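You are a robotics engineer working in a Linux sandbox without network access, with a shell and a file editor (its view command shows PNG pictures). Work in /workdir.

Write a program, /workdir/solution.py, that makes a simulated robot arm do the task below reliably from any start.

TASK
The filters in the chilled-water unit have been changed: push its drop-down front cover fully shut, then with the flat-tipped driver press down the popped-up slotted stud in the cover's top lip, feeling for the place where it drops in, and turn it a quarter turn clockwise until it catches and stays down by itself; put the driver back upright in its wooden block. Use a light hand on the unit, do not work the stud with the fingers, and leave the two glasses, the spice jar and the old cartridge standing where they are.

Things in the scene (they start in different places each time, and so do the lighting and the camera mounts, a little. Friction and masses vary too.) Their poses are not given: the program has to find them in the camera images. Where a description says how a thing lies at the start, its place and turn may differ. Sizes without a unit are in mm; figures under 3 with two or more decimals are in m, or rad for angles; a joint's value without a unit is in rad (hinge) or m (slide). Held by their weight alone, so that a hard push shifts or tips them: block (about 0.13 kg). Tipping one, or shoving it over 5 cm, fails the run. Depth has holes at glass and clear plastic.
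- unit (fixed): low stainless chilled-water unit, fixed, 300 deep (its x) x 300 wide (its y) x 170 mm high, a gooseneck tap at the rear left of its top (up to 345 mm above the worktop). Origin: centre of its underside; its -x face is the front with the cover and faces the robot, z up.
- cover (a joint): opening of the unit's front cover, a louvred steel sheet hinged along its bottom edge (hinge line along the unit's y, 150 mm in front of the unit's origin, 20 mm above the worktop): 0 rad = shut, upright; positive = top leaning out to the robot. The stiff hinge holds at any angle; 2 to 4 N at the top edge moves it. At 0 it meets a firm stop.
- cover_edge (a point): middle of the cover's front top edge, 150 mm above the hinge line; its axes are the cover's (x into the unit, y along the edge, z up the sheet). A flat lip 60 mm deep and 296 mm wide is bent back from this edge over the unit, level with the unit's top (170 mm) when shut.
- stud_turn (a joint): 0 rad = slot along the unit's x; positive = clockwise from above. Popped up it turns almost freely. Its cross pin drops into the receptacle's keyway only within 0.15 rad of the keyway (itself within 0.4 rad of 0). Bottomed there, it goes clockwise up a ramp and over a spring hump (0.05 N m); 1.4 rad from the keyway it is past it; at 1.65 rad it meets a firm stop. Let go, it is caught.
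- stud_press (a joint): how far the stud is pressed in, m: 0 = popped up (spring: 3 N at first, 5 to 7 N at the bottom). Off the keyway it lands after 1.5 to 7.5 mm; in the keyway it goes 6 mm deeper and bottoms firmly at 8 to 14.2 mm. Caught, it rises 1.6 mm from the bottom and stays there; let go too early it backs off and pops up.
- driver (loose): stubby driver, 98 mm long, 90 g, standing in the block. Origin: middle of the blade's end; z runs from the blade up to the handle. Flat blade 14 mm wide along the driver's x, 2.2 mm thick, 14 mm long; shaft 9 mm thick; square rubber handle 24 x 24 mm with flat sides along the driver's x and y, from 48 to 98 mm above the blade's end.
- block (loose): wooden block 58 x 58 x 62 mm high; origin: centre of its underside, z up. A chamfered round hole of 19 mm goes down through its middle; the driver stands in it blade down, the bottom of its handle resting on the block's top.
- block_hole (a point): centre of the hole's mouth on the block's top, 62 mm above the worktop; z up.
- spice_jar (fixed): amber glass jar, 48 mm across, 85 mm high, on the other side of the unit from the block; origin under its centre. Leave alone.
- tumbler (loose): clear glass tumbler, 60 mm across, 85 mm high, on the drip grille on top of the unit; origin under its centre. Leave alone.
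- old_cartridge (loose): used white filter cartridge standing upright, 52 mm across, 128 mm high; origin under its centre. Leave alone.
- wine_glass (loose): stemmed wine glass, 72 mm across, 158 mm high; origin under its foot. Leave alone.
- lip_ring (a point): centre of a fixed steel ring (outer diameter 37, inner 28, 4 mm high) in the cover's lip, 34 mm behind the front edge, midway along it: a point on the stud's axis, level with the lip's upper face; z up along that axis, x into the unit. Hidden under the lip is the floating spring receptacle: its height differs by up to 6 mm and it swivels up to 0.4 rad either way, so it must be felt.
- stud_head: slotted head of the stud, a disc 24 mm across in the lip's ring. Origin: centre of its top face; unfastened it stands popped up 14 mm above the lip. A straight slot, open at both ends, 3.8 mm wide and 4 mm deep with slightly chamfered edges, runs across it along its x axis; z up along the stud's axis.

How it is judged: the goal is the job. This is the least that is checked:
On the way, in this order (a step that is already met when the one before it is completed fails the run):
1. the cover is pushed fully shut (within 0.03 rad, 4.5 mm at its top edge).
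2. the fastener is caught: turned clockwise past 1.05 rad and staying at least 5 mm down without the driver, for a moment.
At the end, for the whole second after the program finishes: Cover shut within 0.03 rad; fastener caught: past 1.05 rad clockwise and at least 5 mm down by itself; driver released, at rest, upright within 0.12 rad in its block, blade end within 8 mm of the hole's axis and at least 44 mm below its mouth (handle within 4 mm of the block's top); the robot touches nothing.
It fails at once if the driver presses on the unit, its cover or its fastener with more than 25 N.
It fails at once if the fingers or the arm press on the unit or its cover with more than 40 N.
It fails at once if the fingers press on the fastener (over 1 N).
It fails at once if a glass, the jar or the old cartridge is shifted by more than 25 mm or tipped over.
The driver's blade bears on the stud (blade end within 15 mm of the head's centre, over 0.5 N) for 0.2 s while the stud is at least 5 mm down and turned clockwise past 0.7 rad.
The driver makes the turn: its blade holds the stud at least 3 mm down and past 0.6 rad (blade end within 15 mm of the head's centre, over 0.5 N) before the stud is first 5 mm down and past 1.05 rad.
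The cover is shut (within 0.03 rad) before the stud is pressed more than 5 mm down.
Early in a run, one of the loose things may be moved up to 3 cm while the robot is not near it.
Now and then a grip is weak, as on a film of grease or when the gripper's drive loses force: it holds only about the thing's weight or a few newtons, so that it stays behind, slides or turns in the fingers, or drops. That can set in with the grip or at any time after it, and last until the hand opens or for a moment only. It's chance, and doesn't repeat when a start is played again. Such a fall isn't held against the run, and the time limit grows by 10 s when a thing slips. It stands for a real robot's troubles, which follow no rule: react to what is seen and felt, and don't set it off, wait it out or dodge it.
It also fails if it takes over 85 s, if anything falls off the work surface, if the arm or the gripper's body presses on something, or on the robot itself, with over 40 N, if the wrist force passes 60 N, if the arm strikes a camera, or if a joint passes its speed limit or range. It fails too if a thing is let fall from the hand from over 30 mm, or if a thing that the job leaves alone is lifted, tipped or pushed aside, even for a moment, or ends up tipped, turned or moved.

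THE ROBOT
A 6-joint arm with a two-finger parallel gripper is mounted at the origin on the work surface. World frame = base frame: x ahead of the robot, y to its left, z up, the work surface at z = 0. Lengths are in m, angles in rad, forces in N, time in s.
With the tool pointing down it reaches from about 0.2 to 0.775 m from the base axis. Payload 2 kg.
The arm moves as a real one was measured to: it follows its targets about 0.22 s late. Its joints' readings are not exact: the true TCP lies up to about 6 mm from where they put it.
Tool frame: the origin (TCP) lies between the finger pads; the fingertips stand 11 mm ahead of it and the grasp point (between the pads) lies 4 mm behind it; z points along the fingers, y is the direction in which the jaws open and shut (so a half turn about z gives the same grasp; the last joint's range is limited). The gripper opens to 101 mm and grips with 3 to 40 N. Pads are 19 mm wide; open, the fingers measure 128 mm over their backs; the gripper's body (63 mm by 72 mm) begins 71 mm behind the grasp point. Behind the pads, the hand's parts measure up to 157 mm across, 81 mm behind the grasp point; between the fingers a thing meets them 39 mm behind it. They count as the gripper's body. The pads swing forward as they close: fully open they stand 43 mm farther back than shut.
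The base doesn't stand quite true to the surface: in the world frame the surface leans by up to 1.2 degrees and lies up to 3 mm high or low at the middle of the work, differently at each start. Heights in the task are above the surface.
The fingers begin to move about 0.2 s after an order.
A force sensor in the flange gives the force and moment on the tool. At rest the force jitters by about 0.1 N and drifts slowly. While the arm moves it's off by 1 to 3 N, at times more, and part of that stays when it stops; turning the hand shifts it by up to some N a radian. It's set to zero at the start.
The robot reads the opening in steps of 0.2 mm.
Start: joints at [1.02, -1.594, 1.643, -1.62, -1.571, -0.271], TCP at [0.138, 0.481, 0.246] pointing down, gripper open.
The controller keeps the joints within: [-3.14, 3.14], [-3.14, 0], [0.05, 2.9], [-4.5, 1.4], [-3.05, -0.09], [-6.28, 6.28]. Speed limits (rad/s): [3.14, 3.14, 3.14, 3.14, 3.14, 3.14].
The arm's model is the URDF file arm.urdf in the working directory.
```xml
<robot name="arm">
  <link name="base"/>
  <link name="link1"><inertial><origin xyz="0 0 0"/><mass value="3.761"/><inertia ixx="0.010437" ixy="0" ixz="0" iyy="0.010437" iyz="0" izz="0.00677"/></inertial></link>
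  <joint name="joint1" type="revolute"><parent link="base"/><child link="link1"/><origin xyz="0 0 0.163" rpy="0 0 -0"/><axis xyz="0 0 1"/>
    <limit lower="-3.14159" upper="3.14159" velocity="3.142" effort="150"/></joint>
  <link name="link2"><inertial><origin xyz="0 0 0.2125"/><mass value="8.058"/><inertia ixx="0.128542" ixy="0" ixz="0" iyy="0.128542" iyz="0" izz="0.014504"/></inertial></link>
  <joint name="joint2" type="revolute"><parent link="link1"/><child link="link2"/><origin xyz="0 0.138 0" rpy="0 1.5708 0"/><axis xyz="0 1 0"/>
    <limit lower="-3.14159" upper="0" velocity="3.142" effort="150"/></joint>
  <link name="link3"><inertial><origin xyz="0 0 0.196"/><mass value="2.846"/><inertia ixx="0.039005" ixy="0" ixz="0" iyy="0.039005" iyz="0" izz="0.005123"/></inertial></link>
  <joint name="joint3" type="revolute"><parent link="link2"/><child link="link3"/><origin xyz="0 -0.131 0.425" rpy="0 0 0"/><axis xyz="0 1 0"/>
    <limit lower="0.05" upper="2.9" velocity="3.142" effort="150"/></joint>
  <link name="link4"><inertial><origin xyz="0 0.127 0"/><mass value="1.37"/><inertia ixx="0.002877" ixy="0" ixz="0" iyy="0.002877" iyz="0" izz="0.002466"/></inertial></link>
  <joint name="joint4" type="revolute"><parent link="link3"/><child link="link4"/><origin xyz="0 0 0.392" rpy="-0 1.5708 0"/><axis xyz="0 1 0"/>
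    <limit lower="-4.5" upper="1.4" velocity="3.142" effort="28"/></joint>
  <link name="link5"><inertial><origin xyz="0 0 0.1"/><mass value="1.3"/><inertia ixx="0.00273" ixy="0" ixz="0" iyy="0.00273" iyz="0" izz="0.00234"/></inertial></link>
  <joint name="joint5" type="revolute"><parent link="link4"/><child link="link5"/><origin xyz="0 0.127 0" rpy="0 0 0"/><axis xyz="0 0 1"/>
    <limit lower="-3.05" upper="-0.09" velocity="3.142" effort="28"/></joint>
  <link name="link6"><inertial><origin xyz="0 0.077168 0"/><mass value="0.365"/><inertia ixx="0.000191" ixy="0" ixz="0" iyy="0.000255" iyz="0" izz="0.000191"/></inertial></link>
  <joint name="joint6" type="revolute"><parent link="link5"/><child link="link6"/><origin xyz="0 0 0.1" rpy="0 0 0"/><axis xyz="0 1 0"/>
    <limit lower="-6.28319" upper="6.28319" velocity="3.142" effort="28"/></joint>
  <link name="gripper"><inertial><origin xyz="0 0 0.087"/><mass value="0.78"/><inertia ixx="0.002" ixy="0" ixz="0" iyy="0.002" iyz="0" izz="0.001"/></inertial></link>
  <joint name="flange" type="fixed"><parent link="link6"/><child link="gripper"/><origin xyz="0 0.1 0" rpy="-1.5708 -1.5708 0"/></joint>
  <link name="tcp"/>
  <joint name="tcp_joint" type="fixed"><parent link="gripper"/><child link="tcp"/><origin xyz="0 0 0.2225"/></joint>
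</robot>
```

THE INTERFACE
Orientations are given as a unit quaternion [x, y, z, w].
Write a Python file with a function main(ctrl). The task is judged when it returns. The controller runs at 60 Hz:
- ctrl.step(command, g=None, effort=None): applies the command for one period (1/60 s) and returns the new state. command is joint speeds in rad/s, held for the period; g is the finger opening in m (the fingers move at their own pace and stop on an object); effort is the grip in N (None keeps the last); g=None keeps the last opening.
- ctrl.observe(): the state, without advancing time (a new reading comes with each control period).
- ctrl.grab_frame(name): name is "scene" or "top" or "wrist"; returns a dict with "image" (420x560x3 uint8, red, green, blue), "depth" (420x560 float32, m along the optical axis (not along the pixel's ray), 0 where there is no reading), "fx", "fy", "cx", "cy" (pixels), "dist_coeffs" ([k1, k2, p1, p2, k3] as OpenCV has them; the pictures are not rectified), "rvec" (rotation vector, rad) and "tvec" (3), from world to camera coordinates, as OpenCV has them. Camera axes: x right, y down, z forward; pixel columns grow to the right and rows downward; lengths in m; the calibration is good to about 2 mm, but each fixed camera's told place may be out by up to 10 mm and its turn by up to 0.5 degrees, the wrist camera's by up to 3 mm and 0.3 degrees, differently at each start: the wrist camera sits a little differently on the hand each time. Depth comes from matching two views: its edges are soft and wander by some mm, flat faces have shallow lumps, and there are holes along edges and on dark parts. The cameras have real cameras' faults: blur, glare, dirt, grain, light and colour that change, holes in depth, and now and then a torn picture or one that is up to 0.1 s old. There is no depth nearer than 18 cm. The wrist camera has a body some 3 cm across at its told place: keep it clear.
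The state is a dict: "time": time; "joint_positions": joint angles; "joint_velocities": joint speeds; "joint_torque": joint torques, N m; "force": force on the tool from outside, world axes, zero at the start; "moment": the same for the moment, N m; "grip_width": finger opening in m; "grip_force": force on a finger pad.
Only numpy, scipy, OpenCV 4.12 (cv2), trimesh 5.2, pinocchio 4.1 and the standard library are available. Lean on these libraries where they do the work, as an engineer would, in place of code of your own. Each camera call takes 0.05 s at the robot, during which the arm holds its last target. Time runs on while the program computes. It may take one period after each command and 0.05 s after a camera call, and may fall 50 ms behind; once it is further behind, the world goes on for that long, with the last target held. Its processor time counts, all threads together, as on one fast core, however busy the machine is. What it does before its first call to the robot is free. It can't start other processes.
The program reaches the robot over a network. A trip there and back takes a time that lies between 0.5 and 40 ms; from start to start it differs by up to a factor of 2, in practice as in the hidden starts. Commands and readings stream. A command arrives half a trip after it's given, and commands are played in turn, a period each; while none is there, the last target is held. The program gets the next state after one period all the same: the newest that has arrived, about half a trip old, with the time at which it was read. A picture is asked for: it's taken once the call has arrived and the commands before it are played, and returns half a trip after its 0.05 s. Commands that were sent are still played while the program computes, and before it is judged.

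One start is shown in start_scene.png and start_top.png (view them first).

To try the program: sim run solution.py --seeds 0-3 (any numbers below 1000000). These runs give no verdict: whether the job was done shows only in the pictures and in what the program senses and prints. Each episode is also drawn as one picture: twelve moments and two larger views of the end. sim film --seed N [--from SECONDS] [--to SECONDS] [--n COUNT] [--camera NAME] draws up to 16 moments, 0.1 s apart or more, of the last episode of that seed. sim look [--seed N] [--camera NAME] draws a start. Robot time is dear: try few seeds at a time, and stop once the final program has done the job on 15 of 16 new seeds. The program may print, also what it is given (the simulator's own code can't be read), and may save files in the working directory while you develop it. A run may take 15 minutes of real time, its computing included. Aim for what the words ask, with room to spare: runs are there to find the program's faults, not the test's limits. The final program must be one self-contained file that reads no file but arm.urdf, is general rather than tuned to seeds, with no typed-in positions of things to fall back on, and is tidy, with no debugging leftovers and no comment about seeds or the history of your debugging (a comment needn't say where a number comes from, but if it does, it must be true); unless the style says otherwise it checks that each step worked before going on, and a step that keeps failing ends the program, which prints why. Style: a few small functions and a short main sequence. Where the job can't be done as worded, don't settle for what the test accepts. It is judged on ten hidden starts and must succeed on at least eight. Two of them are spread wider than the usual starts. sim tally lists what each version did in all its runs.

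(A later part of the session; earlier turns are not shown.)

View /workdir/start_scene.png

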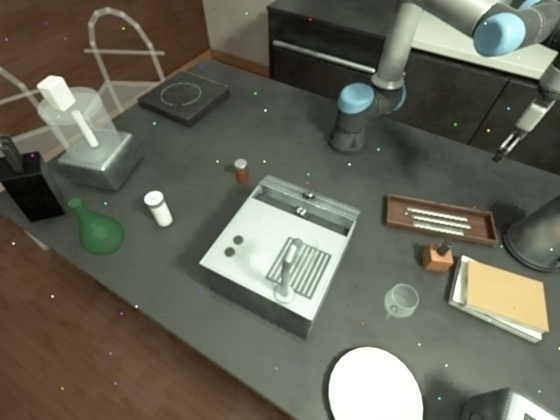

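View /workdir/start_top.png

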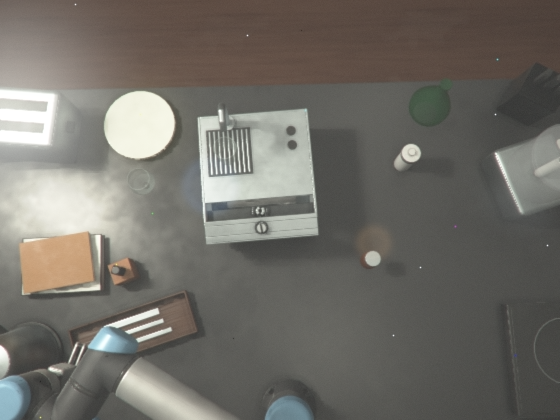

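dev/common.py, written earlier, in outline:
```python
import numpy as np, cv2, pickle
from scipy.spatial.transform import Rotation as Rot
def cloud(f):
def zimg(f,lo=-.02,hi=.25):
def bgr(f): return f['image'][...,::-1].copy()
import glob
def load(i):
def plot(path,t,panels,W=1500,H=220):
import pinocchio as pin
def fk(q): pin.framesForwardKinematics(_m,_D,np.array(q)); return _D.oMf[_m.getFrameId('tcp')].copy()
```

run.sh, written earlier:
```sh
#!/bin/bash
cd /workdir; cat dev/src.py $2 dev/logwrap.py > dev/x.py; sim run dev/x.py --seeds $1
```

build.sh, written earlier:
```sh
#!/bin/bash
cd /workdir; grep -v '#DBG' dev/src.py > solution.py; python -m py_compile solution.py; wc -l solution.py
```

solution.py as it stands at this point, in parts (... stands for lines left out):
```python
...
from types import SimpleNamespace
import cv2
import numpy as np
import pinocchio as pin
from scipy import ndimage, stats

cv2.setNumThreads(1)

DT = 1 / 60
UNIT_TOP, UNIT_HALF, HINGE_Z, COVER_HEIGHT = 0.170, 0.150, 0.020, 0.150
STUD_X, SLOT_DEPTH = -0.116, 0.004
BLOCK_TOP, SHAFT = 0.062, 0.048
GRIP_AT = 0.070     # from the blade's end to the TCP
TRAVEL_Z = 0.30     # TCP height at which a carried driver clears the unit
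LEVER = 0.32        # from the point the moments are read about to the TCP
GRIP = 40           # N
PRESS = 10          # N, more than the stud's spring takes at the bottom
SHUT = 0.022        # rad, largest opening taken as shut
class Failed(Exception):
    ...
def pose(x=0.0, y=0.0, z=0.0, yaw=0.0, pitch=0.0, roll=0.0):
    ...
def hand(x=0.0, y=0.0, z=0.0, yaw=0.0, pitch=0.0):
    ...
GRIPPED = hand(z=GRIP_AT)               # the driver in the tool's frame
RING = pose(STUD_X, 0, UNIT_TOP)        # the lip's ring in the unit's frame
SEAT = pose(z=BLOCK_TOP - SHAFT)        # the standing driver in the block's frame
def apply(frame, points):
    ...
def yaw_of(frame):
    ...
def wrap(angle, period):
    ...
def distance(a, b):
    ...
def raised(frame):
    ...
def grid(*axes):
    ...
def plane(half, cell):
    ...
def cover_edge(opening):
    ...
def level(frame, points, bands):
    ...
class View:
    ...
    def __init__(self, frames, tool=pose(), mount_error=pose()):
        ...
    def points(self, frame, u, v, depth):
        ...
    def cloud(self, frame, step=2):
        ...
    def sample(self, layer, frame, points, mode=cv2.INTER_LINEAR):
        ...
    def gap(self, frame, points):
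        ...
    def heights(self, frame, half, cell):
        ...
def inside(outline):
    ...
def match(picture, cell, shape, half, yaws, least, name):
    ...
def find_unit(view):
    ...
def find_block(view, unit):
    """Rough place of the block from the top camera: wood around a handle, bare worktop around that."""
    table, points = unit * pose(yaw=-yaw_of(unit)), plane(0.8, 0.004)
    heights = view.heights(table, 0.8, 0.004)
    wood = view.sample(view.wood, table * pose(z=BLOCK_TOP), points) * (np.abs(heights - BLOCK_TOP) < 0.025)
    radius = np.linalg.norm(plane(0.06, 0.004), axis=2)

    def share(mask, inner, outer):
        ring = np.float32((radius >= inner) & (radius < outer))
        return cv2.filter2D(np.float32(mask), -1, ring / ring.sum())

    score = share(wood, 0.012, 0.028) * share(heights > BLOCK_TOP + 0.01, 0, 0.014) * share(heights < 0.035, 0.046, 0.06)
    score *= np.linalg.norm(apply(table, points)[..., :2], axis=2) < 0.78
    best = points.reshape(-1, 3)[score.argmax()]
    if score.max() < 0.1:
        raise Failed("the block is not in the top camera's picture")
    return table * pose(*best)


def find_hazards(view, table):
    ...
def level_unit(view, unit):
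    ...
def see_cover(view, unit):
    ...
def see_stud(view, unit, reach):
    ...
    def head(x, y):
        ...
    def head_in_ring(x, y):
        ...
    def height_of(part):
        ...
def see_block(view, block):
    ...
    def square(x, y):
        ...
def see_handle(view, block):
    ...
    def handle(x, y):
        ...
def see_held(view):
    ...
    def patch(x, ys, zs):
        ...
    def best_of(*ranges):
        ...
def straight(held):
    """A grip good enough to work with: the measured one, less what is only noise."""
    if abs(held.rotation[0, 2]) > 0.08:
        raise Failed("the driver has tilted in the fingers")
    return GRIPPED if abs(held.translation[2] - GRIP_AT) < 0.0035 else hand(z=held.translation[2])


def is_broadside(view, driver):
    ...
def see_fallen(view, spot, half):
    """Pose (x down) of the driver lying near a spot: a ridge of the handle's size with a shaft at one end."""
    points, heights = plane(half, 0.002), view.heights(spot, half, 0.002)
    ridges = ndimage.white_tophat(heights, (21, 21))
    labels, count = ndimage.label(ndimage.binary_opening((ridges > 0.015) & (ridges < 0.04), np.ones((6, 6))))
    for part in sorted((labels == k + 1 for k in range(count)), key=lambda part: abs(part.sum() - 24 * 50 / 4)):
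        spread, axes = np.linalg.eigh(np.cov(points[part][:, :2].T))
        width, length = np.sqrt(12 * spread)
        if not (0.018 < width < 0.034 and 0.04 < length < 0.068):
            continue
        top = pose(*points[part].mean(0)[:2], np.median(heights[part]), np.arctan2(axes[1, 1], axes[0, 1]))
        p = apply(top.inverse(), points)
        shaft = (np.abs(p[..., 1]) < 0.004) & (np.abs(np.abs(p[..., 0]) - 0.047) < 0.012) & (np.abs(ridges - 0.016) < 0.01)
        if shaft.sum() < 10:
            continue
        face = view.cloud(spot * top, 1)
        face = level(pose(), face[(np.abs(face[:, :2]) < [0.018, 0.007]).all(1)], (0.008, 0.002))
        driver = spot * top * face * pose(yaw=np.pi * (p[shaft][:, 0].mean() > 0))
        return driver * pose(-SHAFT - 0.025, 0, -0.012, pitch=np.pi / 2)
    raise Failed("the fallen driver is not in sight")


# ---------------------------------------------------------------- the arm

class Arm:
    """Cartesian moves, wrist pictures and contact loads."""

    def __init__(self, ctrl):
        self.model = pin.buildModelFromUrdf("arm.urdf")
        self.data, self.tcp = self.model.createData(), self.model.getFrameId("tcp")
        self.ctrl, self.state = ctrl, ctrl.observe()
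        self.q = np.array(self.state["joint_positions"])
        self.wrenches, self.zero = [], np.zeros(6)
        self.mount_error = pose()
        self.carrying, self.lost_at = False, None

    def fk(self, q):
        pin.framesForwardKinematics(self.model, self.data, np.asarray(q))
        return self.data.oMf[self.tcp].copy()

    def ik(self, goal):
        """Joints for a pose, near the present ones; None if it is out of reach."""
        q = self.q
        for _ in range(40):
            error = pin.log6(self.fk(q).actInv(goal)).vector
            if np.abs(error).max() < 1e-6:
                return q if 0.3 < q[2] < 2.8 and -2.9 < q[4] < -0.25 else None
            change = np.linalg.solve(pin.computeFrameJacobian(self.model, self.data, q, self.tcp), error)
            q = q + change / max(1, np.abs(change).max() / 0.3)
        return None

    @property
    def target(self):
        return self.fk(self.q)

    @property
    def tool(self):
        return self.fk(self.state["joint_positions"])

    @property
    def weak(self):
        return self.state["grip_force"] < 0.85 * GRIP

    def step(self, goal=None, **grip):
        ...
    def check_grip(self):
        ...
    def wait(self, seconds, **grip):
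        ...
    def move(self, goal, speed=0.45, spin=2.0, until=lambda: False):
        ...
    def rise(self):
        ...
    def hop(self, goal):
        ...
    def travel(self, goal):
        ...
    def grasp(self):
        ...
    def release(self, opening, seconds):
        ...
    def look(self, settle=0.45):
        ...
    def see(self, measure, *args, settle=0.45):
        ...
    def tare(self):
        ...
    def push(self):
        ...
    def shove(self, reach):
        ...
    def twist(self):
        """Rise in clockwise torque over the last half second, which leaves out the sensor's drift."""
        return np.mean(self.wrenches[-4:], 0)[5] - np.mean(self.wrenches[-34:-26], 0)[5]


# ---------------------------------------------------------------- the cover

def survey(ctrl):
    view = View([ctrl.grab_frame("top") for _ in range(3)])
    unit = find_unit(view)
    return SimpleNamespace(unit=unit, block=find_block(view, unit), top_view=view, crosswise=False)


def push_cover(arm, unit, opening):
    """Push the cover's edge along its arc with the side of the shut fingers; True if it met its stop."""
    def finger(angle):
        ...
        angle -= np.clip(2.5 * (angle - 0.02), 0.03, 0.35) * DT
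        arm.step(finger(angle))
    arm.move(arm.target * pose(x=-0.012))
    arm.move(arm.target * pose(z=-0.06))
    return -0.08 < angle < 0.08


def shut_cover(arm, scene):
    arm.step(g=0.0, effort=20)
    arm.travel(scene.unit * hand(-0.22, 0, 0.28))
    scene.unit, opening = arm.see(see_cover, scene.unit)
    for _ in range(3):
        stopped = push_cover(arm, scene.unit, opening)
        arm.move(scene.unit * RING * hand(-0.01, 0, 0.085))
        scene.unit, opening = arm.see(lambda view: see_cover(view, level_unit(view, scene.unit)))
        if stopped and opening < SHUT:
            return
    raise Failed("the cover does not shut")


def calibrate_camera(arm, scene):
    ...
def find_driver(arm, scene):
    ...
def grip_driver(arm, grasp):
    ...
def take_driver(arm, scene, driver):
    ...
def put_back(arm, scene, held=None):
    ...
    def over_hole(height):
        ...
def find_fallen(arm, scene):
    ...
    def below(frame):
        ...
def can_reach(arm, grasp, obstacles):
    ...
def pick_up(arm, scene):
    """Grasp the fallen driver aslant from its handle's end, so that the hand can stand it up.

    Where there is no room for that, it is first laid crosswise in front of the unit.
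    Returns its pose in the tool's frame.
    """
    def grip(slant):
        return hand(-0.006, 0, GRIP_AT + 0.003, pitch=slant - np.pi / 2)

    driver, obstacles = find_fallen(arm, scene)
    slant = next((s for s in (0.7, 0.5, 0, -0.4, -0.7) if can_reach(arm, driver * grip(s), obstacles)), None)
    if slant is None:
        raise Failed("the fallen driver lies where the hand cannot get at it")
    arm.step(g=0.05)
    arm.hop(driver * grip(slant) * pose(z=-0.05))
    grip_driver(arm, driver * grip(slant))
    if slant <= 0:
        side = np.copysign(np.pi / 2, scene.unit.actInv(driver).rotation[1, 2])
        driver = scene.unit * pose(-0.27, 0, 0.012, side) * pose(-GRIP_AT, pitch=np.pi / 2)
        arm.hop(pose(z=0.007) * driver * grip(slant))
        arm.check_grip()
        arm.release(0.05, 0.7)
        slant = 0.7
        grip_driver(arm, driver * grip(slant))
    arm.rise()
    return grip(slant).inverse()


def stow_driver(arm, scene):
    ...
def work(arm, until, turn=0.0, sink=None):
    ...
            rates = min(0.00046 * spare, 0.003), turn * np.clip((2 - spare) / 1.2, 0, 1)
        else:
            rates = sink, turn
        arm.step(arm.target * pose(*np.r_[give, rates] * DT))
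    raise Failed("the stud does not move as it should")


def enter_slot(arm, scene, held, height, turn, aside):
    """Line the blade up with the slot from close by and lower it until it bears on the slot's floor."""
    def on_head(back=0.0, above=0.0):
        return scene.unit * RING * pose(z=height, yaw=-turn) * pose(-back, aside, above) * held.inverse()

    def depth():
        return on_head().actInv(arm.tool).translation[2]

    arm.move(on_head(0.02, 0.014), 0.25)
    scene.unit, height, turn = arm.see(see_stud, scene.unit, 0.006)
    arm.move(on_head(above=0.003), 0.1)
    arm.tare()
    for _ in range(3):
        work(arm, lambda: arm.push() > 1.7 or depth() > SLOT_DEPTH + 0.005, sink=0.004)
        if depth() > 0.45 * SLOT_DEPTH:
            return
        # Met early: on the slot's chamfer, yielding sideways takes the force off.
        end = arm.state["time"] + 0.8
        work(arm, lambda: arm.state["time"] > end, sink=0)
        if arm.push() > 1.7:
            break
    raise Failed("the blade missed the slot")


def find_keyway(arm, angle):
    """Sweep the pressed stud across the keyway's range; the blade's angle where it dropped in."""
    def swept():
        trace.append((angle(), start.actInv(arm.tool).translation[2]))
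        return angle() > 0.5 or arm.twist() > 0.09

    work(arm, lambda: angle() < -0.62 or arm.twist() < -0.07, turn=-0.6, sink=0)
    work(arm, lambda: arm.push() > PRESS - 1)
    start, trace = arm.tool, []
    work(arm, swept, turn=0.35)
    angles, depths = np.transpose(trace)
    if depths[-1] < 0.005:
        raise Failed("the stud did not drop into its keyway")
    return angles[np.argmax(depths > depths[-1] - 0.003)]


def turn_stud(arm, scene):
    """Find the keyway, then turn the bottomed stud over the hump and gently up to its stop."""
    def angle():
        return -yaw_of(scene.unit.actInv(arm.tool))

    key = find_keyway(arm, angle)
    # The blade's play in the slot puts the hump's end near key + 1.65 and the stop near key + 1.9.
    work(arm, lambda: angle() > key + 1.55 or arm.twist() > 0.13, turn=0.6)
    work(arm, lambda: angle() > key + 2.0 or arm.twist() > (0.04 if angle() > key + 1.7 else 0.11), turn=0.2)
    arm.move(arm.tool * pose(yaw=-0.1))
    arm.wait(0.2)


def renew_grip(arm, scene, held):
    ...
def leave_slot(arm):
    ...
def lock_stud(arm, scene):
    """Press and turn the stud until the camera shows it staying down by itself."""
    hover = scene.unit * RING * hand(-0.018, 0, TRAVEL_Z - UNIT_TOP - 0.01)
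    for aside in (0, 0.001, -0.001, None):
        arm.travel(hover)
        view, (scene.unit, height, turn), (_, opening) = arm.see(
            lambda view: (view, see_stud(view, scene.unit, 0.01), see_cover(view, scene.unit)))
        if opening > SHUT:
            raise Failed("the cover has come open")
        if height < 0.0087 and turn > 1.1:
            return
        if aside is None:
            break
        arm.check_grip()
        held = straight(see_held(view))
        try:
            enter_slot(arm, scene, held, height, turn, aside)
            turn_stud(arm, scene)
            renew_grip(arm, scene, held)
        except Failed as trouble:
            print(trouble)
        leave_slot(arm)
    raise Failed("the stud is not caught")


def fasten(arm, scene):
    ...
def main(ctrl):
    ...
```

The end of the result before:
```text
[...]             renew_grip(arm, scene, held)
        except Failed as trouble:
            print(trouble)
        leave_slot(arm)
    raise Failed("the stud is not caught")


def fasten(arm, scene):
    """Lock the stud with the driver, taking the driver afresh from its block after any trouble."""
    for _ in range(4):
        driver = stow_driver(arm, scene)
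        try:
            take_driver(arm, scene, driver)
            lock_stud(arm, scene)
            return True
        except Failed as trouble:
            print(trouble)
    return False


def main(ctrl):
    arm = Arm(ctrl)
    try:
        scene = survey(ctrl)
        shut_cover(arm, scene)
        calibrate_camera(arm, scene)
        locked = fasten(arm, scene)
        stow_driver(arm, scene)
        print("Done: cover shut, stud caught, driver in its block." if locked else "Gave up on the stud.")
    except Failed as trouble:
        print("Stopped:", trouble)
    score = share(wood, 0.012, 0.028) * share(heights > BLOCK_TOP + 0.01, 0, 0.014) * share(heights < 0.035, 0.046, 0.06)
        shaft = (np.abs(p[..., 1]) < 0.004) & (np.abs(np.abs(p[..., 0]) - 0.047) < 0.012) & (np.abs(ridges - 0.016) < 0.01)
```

```bash
cd /workdir; python - <<'E'
import sys; sys.path.insert(0,'dev')
from common import *
for i in (6,7,8,9,10,11,16,18,20,21,22):
    d=series(i); t=d['time']; Mz=d['moment'][:,2]; Fz=d['force'][:,2]
    dy=np.gradient(d['yawc'])*60; dz=np.abs(np.gradient(d['pc'][:,2])*60); hold=(d['grip_force']>15)&(d['p'][:,0]>0.5)&(d['p'][:,2]<0.26)
    tw=np.array([Mz[k-3:k+1].mean()-Mz[k-33:k-25].mean() if k>40 else 0 for k in range(len(t))])
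    cw=hold&(dy<-0.05)&(dz<0.004); ccw=hold&(dy>0.55)&(dy<0.65)
    k=np.nonzero(cw)[0]; y=d['yaw']; 
    pre=k[y[k]>y[k].min()+0.25]
    m=(t>8)&(t<12.2)&(d['p'][:,2]>0.24); 
    a=m&(np.abs(y-y[np.argmax(t>8.5)])<0.02); b=m&(y>y[m].max()-0.02)
    print(i,'max twist before stop',tw[pre].max().round(3),'min back',tw[ccw].min().round(3),'Fz shift/1.57rad',(np.median(Fz[b])-np.median(Fz[a])).round(2))
E
```

```text
6 max twist before stop 0.037 min back -0.06 Fz shift/1.57rad -0.15
7 max twist before stop 0.076 min back -0.011 Fz shift/1.57rad 0.11
8 max twist before stop 0.062 min back -0.011 Fz shift/1.57rad -0.04
9 max twist before stop 0.062 min back -0.025 Fz shift/1.57rad 0.04
10 max twist before stop 0.082 min back -0.015 Fz shift/1.57rad -0.35
11 max twist before stop 0.069 min back -0.038 Fz shift/1.57rad 0.03
16 max twist before stop 0.043 min back -0.006 Fz shift/1.57rad 0.08
18 max twist before stop 0.062 min back -0.055 Fz shift/1.57rad 0.04
20 max twist before stop 0.068 min back -0.039 Fz shift/1.57rad 0.17
21 max twist before stop 0.062 min back -0.025 Fz shift/1.57rad -0.08
22 max twist before stop 0.075 min back -0.013 Fz shift/1.57rad -0.11
```

```bash
cd /workdir; python - <<'E'
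s=open('dev/src.py').read()
def R(a,b):
    global s
    assert s.count(a)==1,(s.count(a),a)
    s=s.replace(a,b)
R("arm.twist() > 0.13,","arm.twist() > 0.14,"); R("else 0.11)","else 0.14)"); R("arm.twist() < -0.07","arm.twist() < -0.1")
R('''    if abs(held.rotation[0, 2]) > 0.08:
        raise Failed("the driver has tilted in the fingers")
''','''    if abs(held.rotation[0, 2]) > 0.08 or held.translation[2] > GRIP_AT + 0.016:
        raise Failed("the driver has tilted or slid down in the fingers")
''')
R('''    score = share(wood, 0.012, 0.028) * share(heights > BLOCK_TOP + 0.01, 0, 0.014) * share(heights < 0.035, 0.046, 0.06)
    score *= np.linalg''','''    score = share(heights > BLOCK_TOP + 0.01, 0, 0.014) * share(wood, 0.012, 0.028)
    score *= share(heights < 0.035, 0.046, 0.06)
    score *= np.linalg''')
R('''        shaft = (np.abs(p[..., 1]) < 0.004) & (np.abs(np.abs(p[..., 0]) - 0.047) < 0.012) & (np.abs(ridges - 0.016) < 0.01)
''','''        beyond_ends = (np.abs(p[..., 1]) < 0.004) & (np.abs(np.abs(p[..., 0]) - 0.047) < 0.012)
        shaft = beyond_ends & (np.abs(ridges - 0.016) < 0.01)
''')
R('''        if height < 0.0087 and turn > 1.1:
''','''        print(f"cover at {opening:.3f} rad; stud {(POPPED_UP - height) * 1000:.1f} mm down, turned {turn:.2f} rad")
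        if POPPED_UP - height > 0.0053 and turn > 1.1:
''')
R("STUD_X, SLOT_DEPTH = -0.116, 0.004","STUD_X, POPPED_UP, SLOT_DEPTH = -0.116, 0.014, 0.004")
R('''def survey(ctrl):
''','''def survey(ctrl):
    """What is known of the scene; crosswise says that the standing driver's blade lies along the block's y."""
''')
R('''def shut_cover(arm, scene):
''','''def shut_cover(arm, scene):
    """Push until the cover is both felt and seen to be shut."""
''')
R('''    def weak(self):
''','''    def weak(self):
        """Whether the pads press with clearly less than the grip that was ordered."""
''')
R('''    def grip(slant):
        return hand''','''    def grip(slant):
        return hand''')
R('''def find_keyway(arm, angle):
    """Sweep the pressed stud across the keyway's range; the blade's angle where it dropped in."""''','''def find_keyway(arm, angle):
    """Turn the stud back, press it and sweep it across the keyway's range; the angle where it dropped in."""''')
open('dev/src.py','w').write(s)
E
dev/build.sh; time sim run solution.py --seeds 100-103
```

```text
821 solution.py
seed 100: ran (51.73 s, 0.44 s of it while the program computed)
  peaks (forces smoothed over 0.04 s; joint_speed as a share of its limit): {'wrist_N': 14.25, 'joint_speed': 0.74}
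  printed:
    cover at 0.006 rad; stud -0.2 mm down, turned -0.05 rad
    cover at 0.007 rad; stud 7.6 mm down, turned 1.32 rad
    Done: cover shut, stud caught, driver in its block.
seed 101: ran (52.35 s, 0.45 s of it while the program computed)
  peaks (forces smoothed over 0.04 s; joint_speed as a share of its limit): {'wrist_N': 14.99, 'joint_speed': 0.78}
  printed:
    cover at 0.004 rad; stud 0.2 mm down, turned -0.05 rad
    cover at 0.001 rad; stud 7.3 mm down, turned 1.77 rad
    Done: cover shut, stud caught, driver in its block.
seed 102: ran (51.29 s, 0.46 s of it while the program computed)
  peaks (forces smoothed over 0.04 s; joint_speed as a share of its limit): {'wrist_N': 13.31, 'joint_speed': 0.62}
  printed:
    cover at 0.000 rad; stud 0.1 mm down, turned -0.37 rad
    cover at -0.003 rad; stud 7.0 mm down, turned 1.59 rad
    Done: cover shut, stud caught, driver in its block.
seed 103: ran (55.11 s, 0.43 s of it while the program computed)
  peaks (forces smoothed over 0.04 s; joint_speed as a share of its limit): {'wrist_N': 15.52, 'joint_speed': 0.63}
  printed:
    cover at 0.003 rad; stud 0.0 mm down, turned -0.27 rad
    cover at 0.001 rad; stud 10.7 mm down, turned 1.52 rad
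    Done: cover shut, stud caught, driver in its block.
seed 100 drawn, picture: /workdir/pics/film_34_100.png
seed 101 drawn, picture: /workdir/pics/film_34_101.png
seed 102 drawn, picture: /workdir/pics/film_34_102.png
seed 103 drawn, picture: /workdir/pics/film_34_103.png
4 run

real	1m52.763s
user	0m0.035s
sys	0m0.012s
```

View /workdir/pics/film_34_101.png

```bash
cd /workdir; sim run solution.py --seeds 104-109
```

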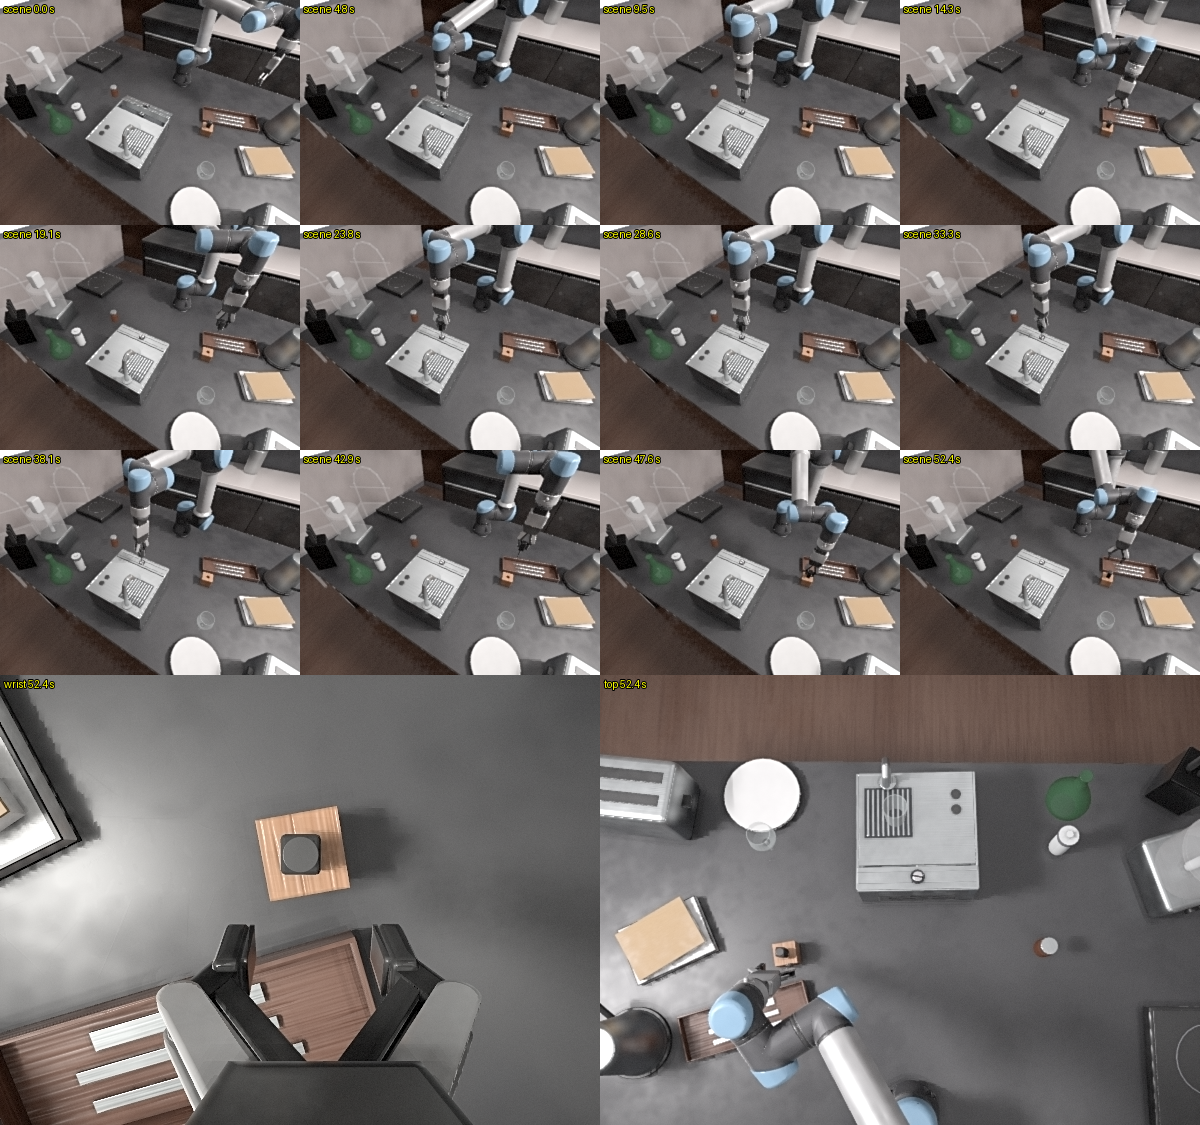

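```text
seed 104: ran (52.78 s, 0.29 s of it while the program computed)
  peaks (forces smoothed over 0.04 s; joint_speed as a share of its limit): {'wrist_N': 13.85, 'joint_speed': 0.69}
  printed:
    cover at -0.001 rad; stud -0.1 mm down, turned -0.20 rad
    cover at 0.006 rad; stud 7.9 mm down, turned 1.72 rad
    Done: cover shut, stud caught, driver in its block.
seed 105: ran (52.95 s, 0.36 s of it while the program computed)
  peaks (forces smoothed over 0.04 s; joint_speed as a share of its limit): {'wrist_N': 12.86, 'joint_speed': 0.63}
  printed:
    cover at -0.004 rad; stud 0.1 mm down, turned 0.00 rad
    cover at -0.002 rad; stud 7.0 mm down, turned 1.62 rad
    Done: cover shut, stud caught, driver in its block.
seed 106: ran (68.84 s, 0.47 s of it while the program computed)
  peaks (forces smoothed over 0.04 s; joint_speed as a share of its limit): {'wrist_N': 13.32, 'joint_speed': 0.73}
  printed:
    the blade lies across the fingers
    cover at -0.008 rad; stud -0.1 mm down, turned 0.14 rad
    cover at -0.004 rad; stud 10.2 mm down, turned 1.92 rad
    Done: cover shut, stud caught, driver in its block.
seed 107: ran (51.37 s, 0.44 s of it while the program computed)
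  peaks (forces smoothed over 0.04 s; joint_speed as a share of its limit): {'wrist_N': 13.14, 'joint_speed': 0.81}
  printed:
    cover at 0.000 rad; stud -0.2 mm down, turned -0.20 rad
    cover at -0.001 rad; stud 9.8 mm down, turned 1.17 rad
    Done: cover shut, stud caught, driver in its block.
seed 108: ran (53.31 s, 0.33 s of it while the program computed)
  peaks (forces smoothed over 0.04 s; joint_speed as a share of its limit): {'wrist_N': 13.05, 'joint_speed': 0.62}
  printed:
    cover at 0.003 rad; stud -0.2 mm down, turned -0.35 rad
    cover at 0.003 rad; stud 9.6 mm down, turned 1.37 rad
    Done: cover shut, stud caught, driver in its block.
seed 109: ran (53.12 s, 0.32 s of it while the program computed)
  peaks (forces smoothed over 0.04 s; joint_speed as a share of its limit): {'wrist_N': 13.43, 'joint_speed': 0.81}
  printed:
    cover at -0.008 rad; stud 0.0 mm down, turned -0.25 rad
    cover at -0.009 rad; stud 11.5 mm down, turned 1.64 rad
    Done: cover shut, stud caught, driver in its block.
seed 104 drawn, picture: /workdir/pics/film_40_104.png
seed 105 drawn, picture: /workdir/pics/film_40_105.png
seed 106 drawn, picture: /workdir/pics/film_40_106.png
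seed 107 drawn, picture: /workdir/pics/film_40_107.png
seed 108 drawn, picture: /workdir/pics/film_40_108.png
seed 109 drawn, picture: /workdir/pics/film_40_109.png
6 run
```

```bash
cd /workdir; python - <<'E'
s=open('dev/src.py').read()
def R(a,b):
    global s
    assert s.count(a)==1,(s.count(a),a)
    s=s.replace(a,b)
R('''    key = find_keyway(arm, angle)
''','''    key = max(find_keyway(arm, angle), -0.52)
''')
R('''    scene.unit, height, turn = arm.see(see_stud, scene.unit, 0.006)
''','''    (scene.unit, height, turn), held = arm.see(
        lambda view: (see_stud(view, scene.unit, 0.006), straight(see_held(view))))
''')
R('''        if depth() > 0.45 * SLOT_DEPTH:
            return
''','''        if depth() > 0.45 * SLOT_DEPTH:
            return held
''')
R('''    """Line the blade up with the slot from close by and lower it until it bears on the slot's floor."""''',
'''    """Line the blade up from close by and lower it onto the slot's floor; returns the grip as last seen."""''')
R("            enter_slot(arm, scene, held","            held = enter_slot(arm, scene, held")
open('dev/src.py','w').write(s)
E
cat > dev/inj_r.py <<'E'

_rg = renew_grip
def renew_grip(arm, scene, held):
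    _rg(arm, scene, hand(z=0.1))
E
dev/build.sh; dev/run.sh 107 dev/inj_r.py | grep -v "match\|opening\|   stud\|gap"
```

```text
822 solution.py
seed 107: ran (53.86 s, 0.75 s of it while the program computed)
  peaks (forces smoothed over 0.04 s; joint_speed as a share of its limit): {'wrist_N': 12.45, 'joint_speed': 0.81}
  printed:
       unit [0.234 0.297]
       block 0.73148006 0.062324047
    cover stop 0.011 7.25
    mount [-0.0011  0.0001] 10.8417
       held 89 [ 0.02    0.0005 -0.001 ]
       broadside 0.0
    taken 18.2917 0.023023000000000002 35.21766901016235
    cover at 0.000 rad; stud -0.1 mm down, turned -0.20 rad
       held 84 [ 0.      0.0015 -0.0005]
       held 64 [ 0.01    0.002  -0.0005]
    touch 0.0033 2.37 [0.26 0.18] 24.6167
    landed 27.1
    swept 35.2667 0.505 0.0076 -0.604
    fast 1.551 36.2333
    stop 2.0 0.017 38.1
    renewing the grip on the driver
    cover at 0.002 rad; stud 9.8 mm down, turned 1.24 rad
       held 84 [ 0.02  -0.004 -0.001]
    seated 0.0023 50.1417
    Done: cover shut, stud caught, driver in its block.
    log 23 t 52.4833
seed 107 drawn, picture: /workdir/pics/film_41_107.png
1 run
```

```bash
cd /workdir; sim run solution.py --seeds 200-207 | grep -v drawn
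```

```text
seed 200: ran (71.24 s, 0.78 s of it while the program computed)
  peaks (forces smoothed over 0.04 s; joint_speed as a share of its limit): {'wrist_N': 10.81, 'joint_speed': 0.73}
  printed:
    the blade lies across the fingers
    the grip on the driver is slack
    cover at 0.003 rad; stud -0.1 mm down, turned 0.27 rad
    cover at 0.004 rad; stud 9.4 mm down, turned 1.77 rad
    Done: cover shut, stud caught, driver in its block.
seed 201: ran (54.63 s, 0.57 s of it while the program computed)
  peaks (forces smoothed over 0.04 s; joint_speed as a share of its limit): {'wrist_N': 15.04, 'joint_speed': 0.62}
  printed:
    cover at 0.007 rad; stud 0.3 mm down, turned -0.12 rad
    cover at 0.007 rad; stud 11.8 mm down, turned 1.62 rad
    Done: cover shut, stud caught, driver in its block.
seed 202: ran (52.16 s, 0.49 s of it while the program computed)
  peaks (forces smoothed over 0.04 s; joint_speed as a share of its limit): {'wrist_N': 13.55, 'joint_speed': 0.81}
  printed:
    cover at 0.002 rad; stud -0.1 mm down, turned -0.40 rad
    cover at 0.003 rad; stud 8.8 mm down, turned 1.39 rad
    Done: cover shut, stud caught, driver in its block.
seed 203: ran (55.43 s, 0.4 s of it while the program computed)
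  peaks (forces smoothed over 0.04 s; joint_speed as a share of its limit): {'wrist_N': 17.0, 'joint_speed': 0.63}
  printed:
    the grip on the driver is slack
    cover at 0.003 rad; stud 0.0 mm down, turned 0.12 rad
    cover at 0.003 rad; stud 8.7 mm down, turned 1.72 rad
    Done: cover shut, stud caught, driver in its block.
seed 204: ran (56.81 s, 0.53 s of it while the program computed)
  peaks (forces smoothed over 0.04 s; joint_speed as a share of its limit): {'wrist_N': 12.5, 'joint_speed': 0.62}
  printed:
    cover at -0.010 rad; stud 0.0 mm down, turned 0.12 rad
    cover at -0.007 rad; stud 12.3 mm down, turned 1.82 rad
    Done: cover shut, stud caught, driver in its block.
seed 205: ran (52.86 s, 0.48 s of it while the program computed)
  peaks (forces smoothed over 0.04 s; joint_speed as a share of its limit): {'wrist_N': 15.02, 'joint_speed': 0.62}
  printed:
    cover at -0.001 rad; stud 0.2 mm down, turned -0.35 rad
    cover at 0.002 rad; stud 9.6 mm down, turned 1.99 rad
    Done: cover shut, stud caught, driver in its block.
seed 206: ran (52.24 s, 0.6 s of it while the program computed)
  peaks (forces smoothed over 0.04 s; joint_speed as a share of its limit): {'wrist_N': 14.93, 'joint_speed': 0.62}
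  printed:
    cover at 0.007 rad; stud 0.2 mm down, turned -0.02 rad
    cover at 0.005 rad; stud 7.3 mm down, turned 1.37 rad
    Done: cover shut, stud caught, driver in its block.
seed 207: ran (50.71 s, 0.71 s of it while the program computed)
  peaks (forces smoothed over 0.04 s; joint_speed as a share of its limit): {'wrist_N': 15.94, 'joint_speed': 0.63}
  printed:
    cover at 0.008 rad; stud 0.2 mm down, turned -0.22 rad
    cover at 0.005 rad; stud 7.4 mm down, turned 1.82 rad
    Done: cover shut, stud caught, driver in its block.
8 run
```

```bash
cd /workdir; sim run solution.py --seeds 208-215 | grep -v drawn; python - <<'E'
import cv2,glob,numpy as np
T=[]
for s in range(200,216):
    im=cv2.imread(glob.glob(f'pics/film_*_{s}.png')[0])
    a=cv2.resize(im[675:,600:],(480,360)); a[240:,360:]=cv2.resize(im[775:935,220:380],(120,120)); 
    a[:120,360:]=0; a[:120,360:]=cv2.resize(im[675:,600:],(480,360))[:120,360:]
    cv2.putText(a,str(s),(60,20),0,.6,(0,255,255),2); T.append(a)
cv2.imwrite('pics/ends.png',np.vstack([np.hstack(T[k:k+4]) for k in range(0,16,4)]))
E
```

View /workdir/pics/ends.png

```text
seed 208: ran (54.45 s, 0.54 s of it while the program computed)
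  peaks (forces smoothed over 0.04 s; joint_speed as a share of its limit): {'wrist_N': 15.46, 'joint_speed': 0.78}
  printed:
    the grip on the driver is slack
    cover at -0.007 rad; stud 0.2 mm down, turned 0.12 rad
    cover at -0.002 rad; stud 7.2 mm down, turned 1.29 rad
    Done: cover shut, stud caught, driver in its block.
seed 209: ran (51.73 s, 0.58 s of it while the program computed)
  peaks (forces smoothed over 0.04 s; joint_speed as a share of its limit): {'wrist_N': 11.58, 'joint_speed': 0.75}
  printed:
    cover at -0.001 rad; stud 0.0 mm down, turned 0.29 rad
    cover at 0.006 rad; stud 8.0 mm down, turned 1.49 rad
    Done: cover shut, stud caught, driver in its block.
seed 210: ran (67.97 s, 0.76 s of it while the program computed)
  peaks (forces smoothed over 0.04 s; joint_speed as a share of its limit): {'wrist_N': 12.09, 'joint_speed': 0.76}
  printed:
    the blade lies across the fingers
    cover at -0.003 rad; stud -0.0 mm down, turned 0.09 rad
    cover at 0.000 rad; stud 10.1 mm down, turned 1.69 rad
    Done: cover shut, stud caught, driver in its block.
seed 211: ran (65.4 s, 0.78 s of it while the program computed)
  peaks (forces smoothed over 0.04 s; joint_speed as a share of its limit): {'wrist_N': 17.9, 'joint_speed': 0.79}
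  printed:
    the blade lies across the fingers
    cover at -0.003 rad; stud -0.1 mm down, turned -0.10 rad
    cover at -0.003 rad; stud 6.8 mm down, turned 1.57 rad
    Done: cover shut, stud caught, driver in its block.
seed 212: ran (53.62 s, 0.66 s of it while the program computed)
  peaks (forces smoothed over 0.04 s; joint_speed as a share of its limit): {'wrist_N': 16.66, 'joint_speed': 0.77}
  printed:
    cover at -0.007 rad; stud 0.2 mm down, turned 0.12 rad
    cover at -0.005 rad; stud 6.5 mm down, turned 1.54 rad
    Done: cover shut, stud caught, driver in its block.
seed 213: ran (53.08 s, 0.57 s of it while the program computed)
  peaks (forces smoothed over 0.04 s; joint_speed as a share of its limit): {'wrist_N': 13.82, 'joint_speed': 0.62}
  printed:
    cover at 0.004 rad; stud 0.2 mm down, turned 0.17 rad
    cover at 0.008 rad; stud 7.3 mm down, turned 1.99 rad
    Done: cover shut, stud caught, driver in its block.
seed 214: ran (85.58 s, 1.23 s of it while the program computed)
  peaks (forces smoothed over 0.04 s; joint_speed as a share of its limit): {'wrist_N': 14.99, 'joint_speed': 0.6}
  printed:
    cover at 0.001 rad; stud 0.1 mm down, turned -0.12 rad
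    the blade missed the slot
    cover at 0.007 rad; stud 0.2 mm down, turned -0.12 rad
    the blade missed the slot
    cover at 0.004 rad; stud 0.1 mm down, turned -0.12 rad
    the blade missed the slot
    cover at 0.006 rad; stud 0.0 mm down, turned -0.12 rad
    the stud is not caught
    cover at 0.006 rad; stud 0.2 mm down, turned -0.12 rad
    cover at 0.009 rad; stud 6.6 mm down, turned 2.04 rad
    Done: cover shut, stud caught, driver in its block.
seed 215: ran (53.92 s, 0.52 s of it while the program computed)
  peaks (forces smoothed over 0.04 s; joint_speed as a share of its limit): {'wrist_N': 12.04, 'joint_speed': 0.73}
  printed:
    cover at 0.008 rad; stud 0.0 mm down, turned 0.12 rad
    cover at 0.007 rad; stud 9.8 mm down, turned 1.59 rad
    Done: cover shut, stud caught, driver in its block.
8 run
```

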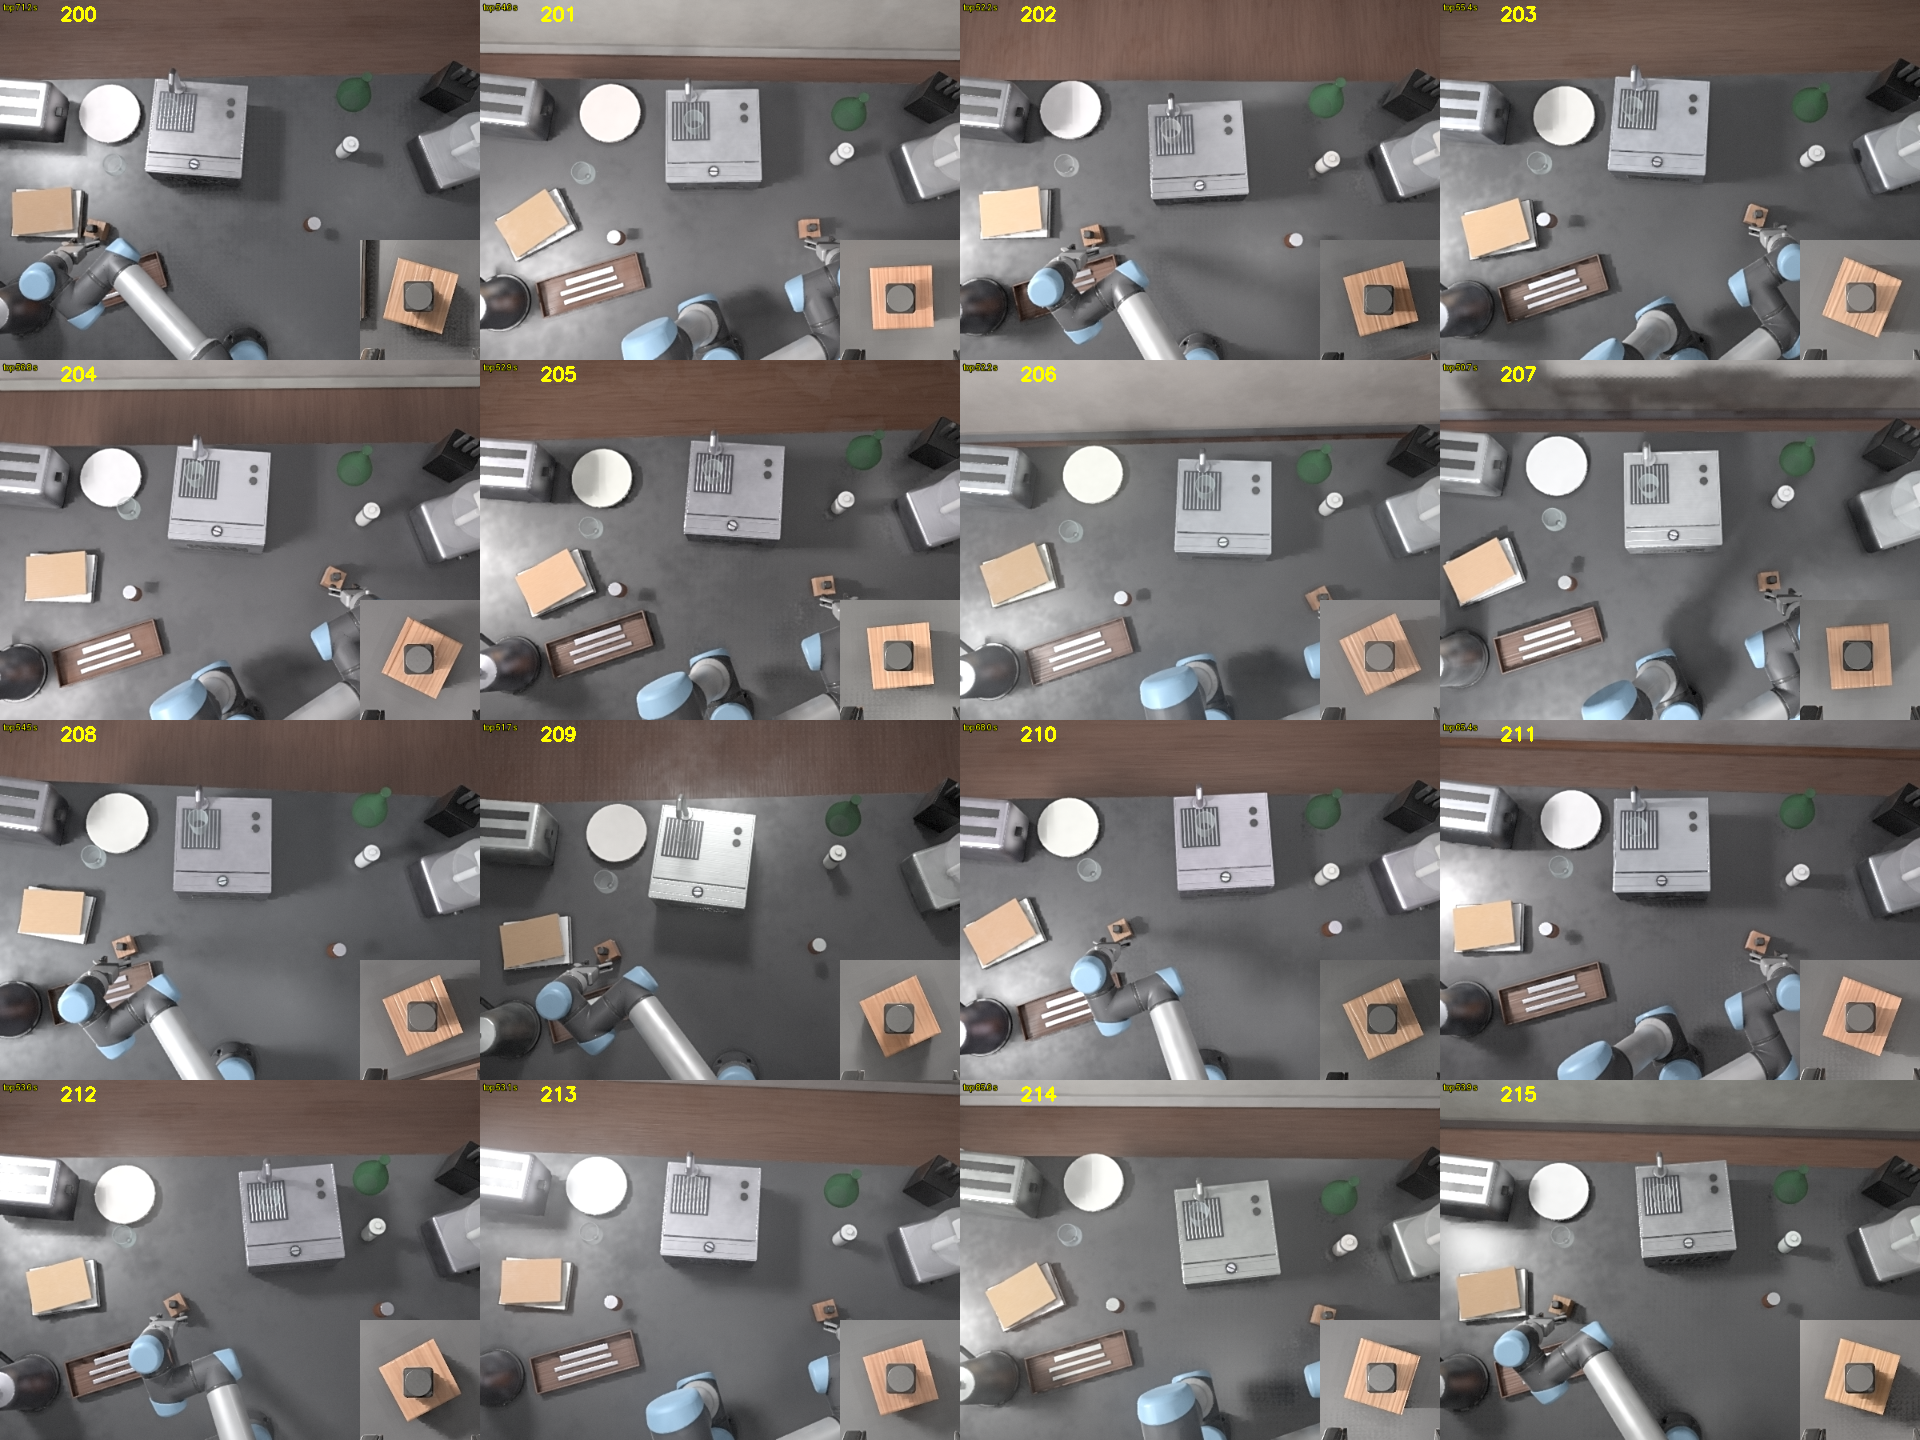

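```bash
cd /workdir; sim film --seed 214 --from 15.5 --to 26.5 --n 12 --camera wrist; sim film --seed 214 --from 24.6 --to 24.7 --n 1 --camera wrist; sim film --seed 214 --from 53 --to 59 --n 12 --camera wrist; sim tally | tail -8; grep -n "DBG\|seed" solution.py; ls -t pics | head -3
```

```text
picture: /workdir/pics/part_4_214.png
picture: /workdir/pics/part_5_214.png
picture: /workdir/pics/part_6_214.png
version 12, dev/x.py: 1 runs, on seeds 6; peak wrist force 10 N, highest fall 89 mm, largest shift of a thing to be left alone 0 mm
version 13, dev/x.py: 1 runs, on seeds 9; peak wrist force 23 N, highest fall 180 mm, largest shift of a thing to be left alone 0 mm
version 14, dev/x.py: 1 runs, on seeds 6; peak wrist force 36 N, highest fall 91 mm, largest shift of a thing to be left alone 0 mm
version 15, dev/x.py: 1 runs, on seeds 9; peak wrist force 12 N, highest fall 196 mm, largest shift of a thing to be left alone 0 mm
version 16, dev/x.py: 1 runs, on seeds 2; peak wrist force 11 N, highest fall 141 mm, largest shift of a thing to be left alone 0 mm
version 17, solution.py: 10 runs, on seeds 100-109; peak wrist force 16 N, highest fall 0 mm, largest shift of a thing to be left alone 0 mm
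version 18, dev/x.py: 1 runs, on seeds 107; peak wrist force 12 N, highest fall 0 mm, largest shift of a thing to be left alone 0 mm
version 19, solution.py as it stands: 16 runs, on seeds 200-215; peak wrist force 18 N, highest fall 0 mm, largest shift of a thing to be left alone 0 mm
part_6_214.png
part_5_214.png
part_4_214.png
```

View /workdir/pics/part_4_214.png

View /workdir/pics/part_6_214.png

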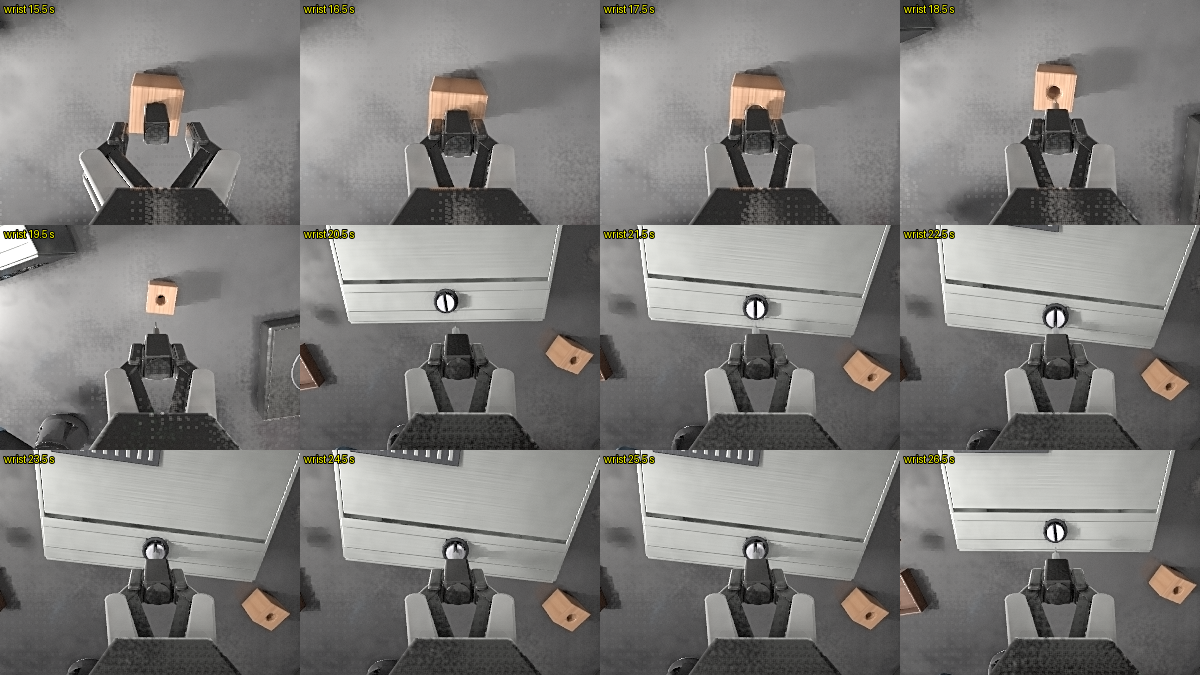

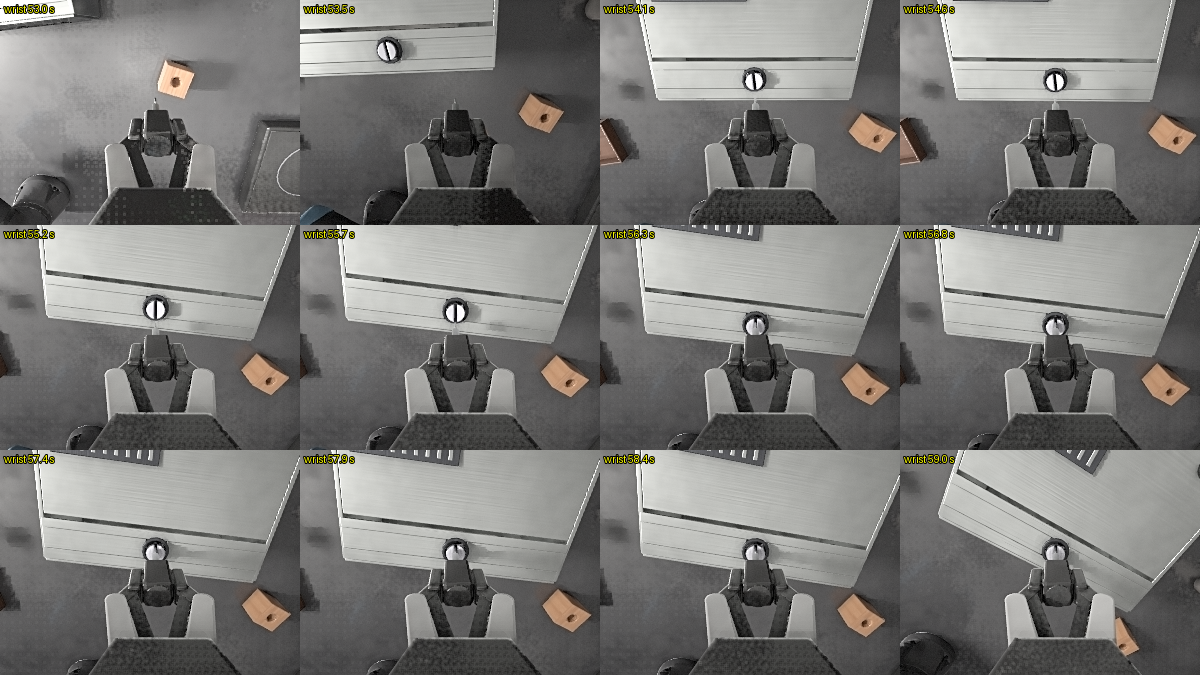

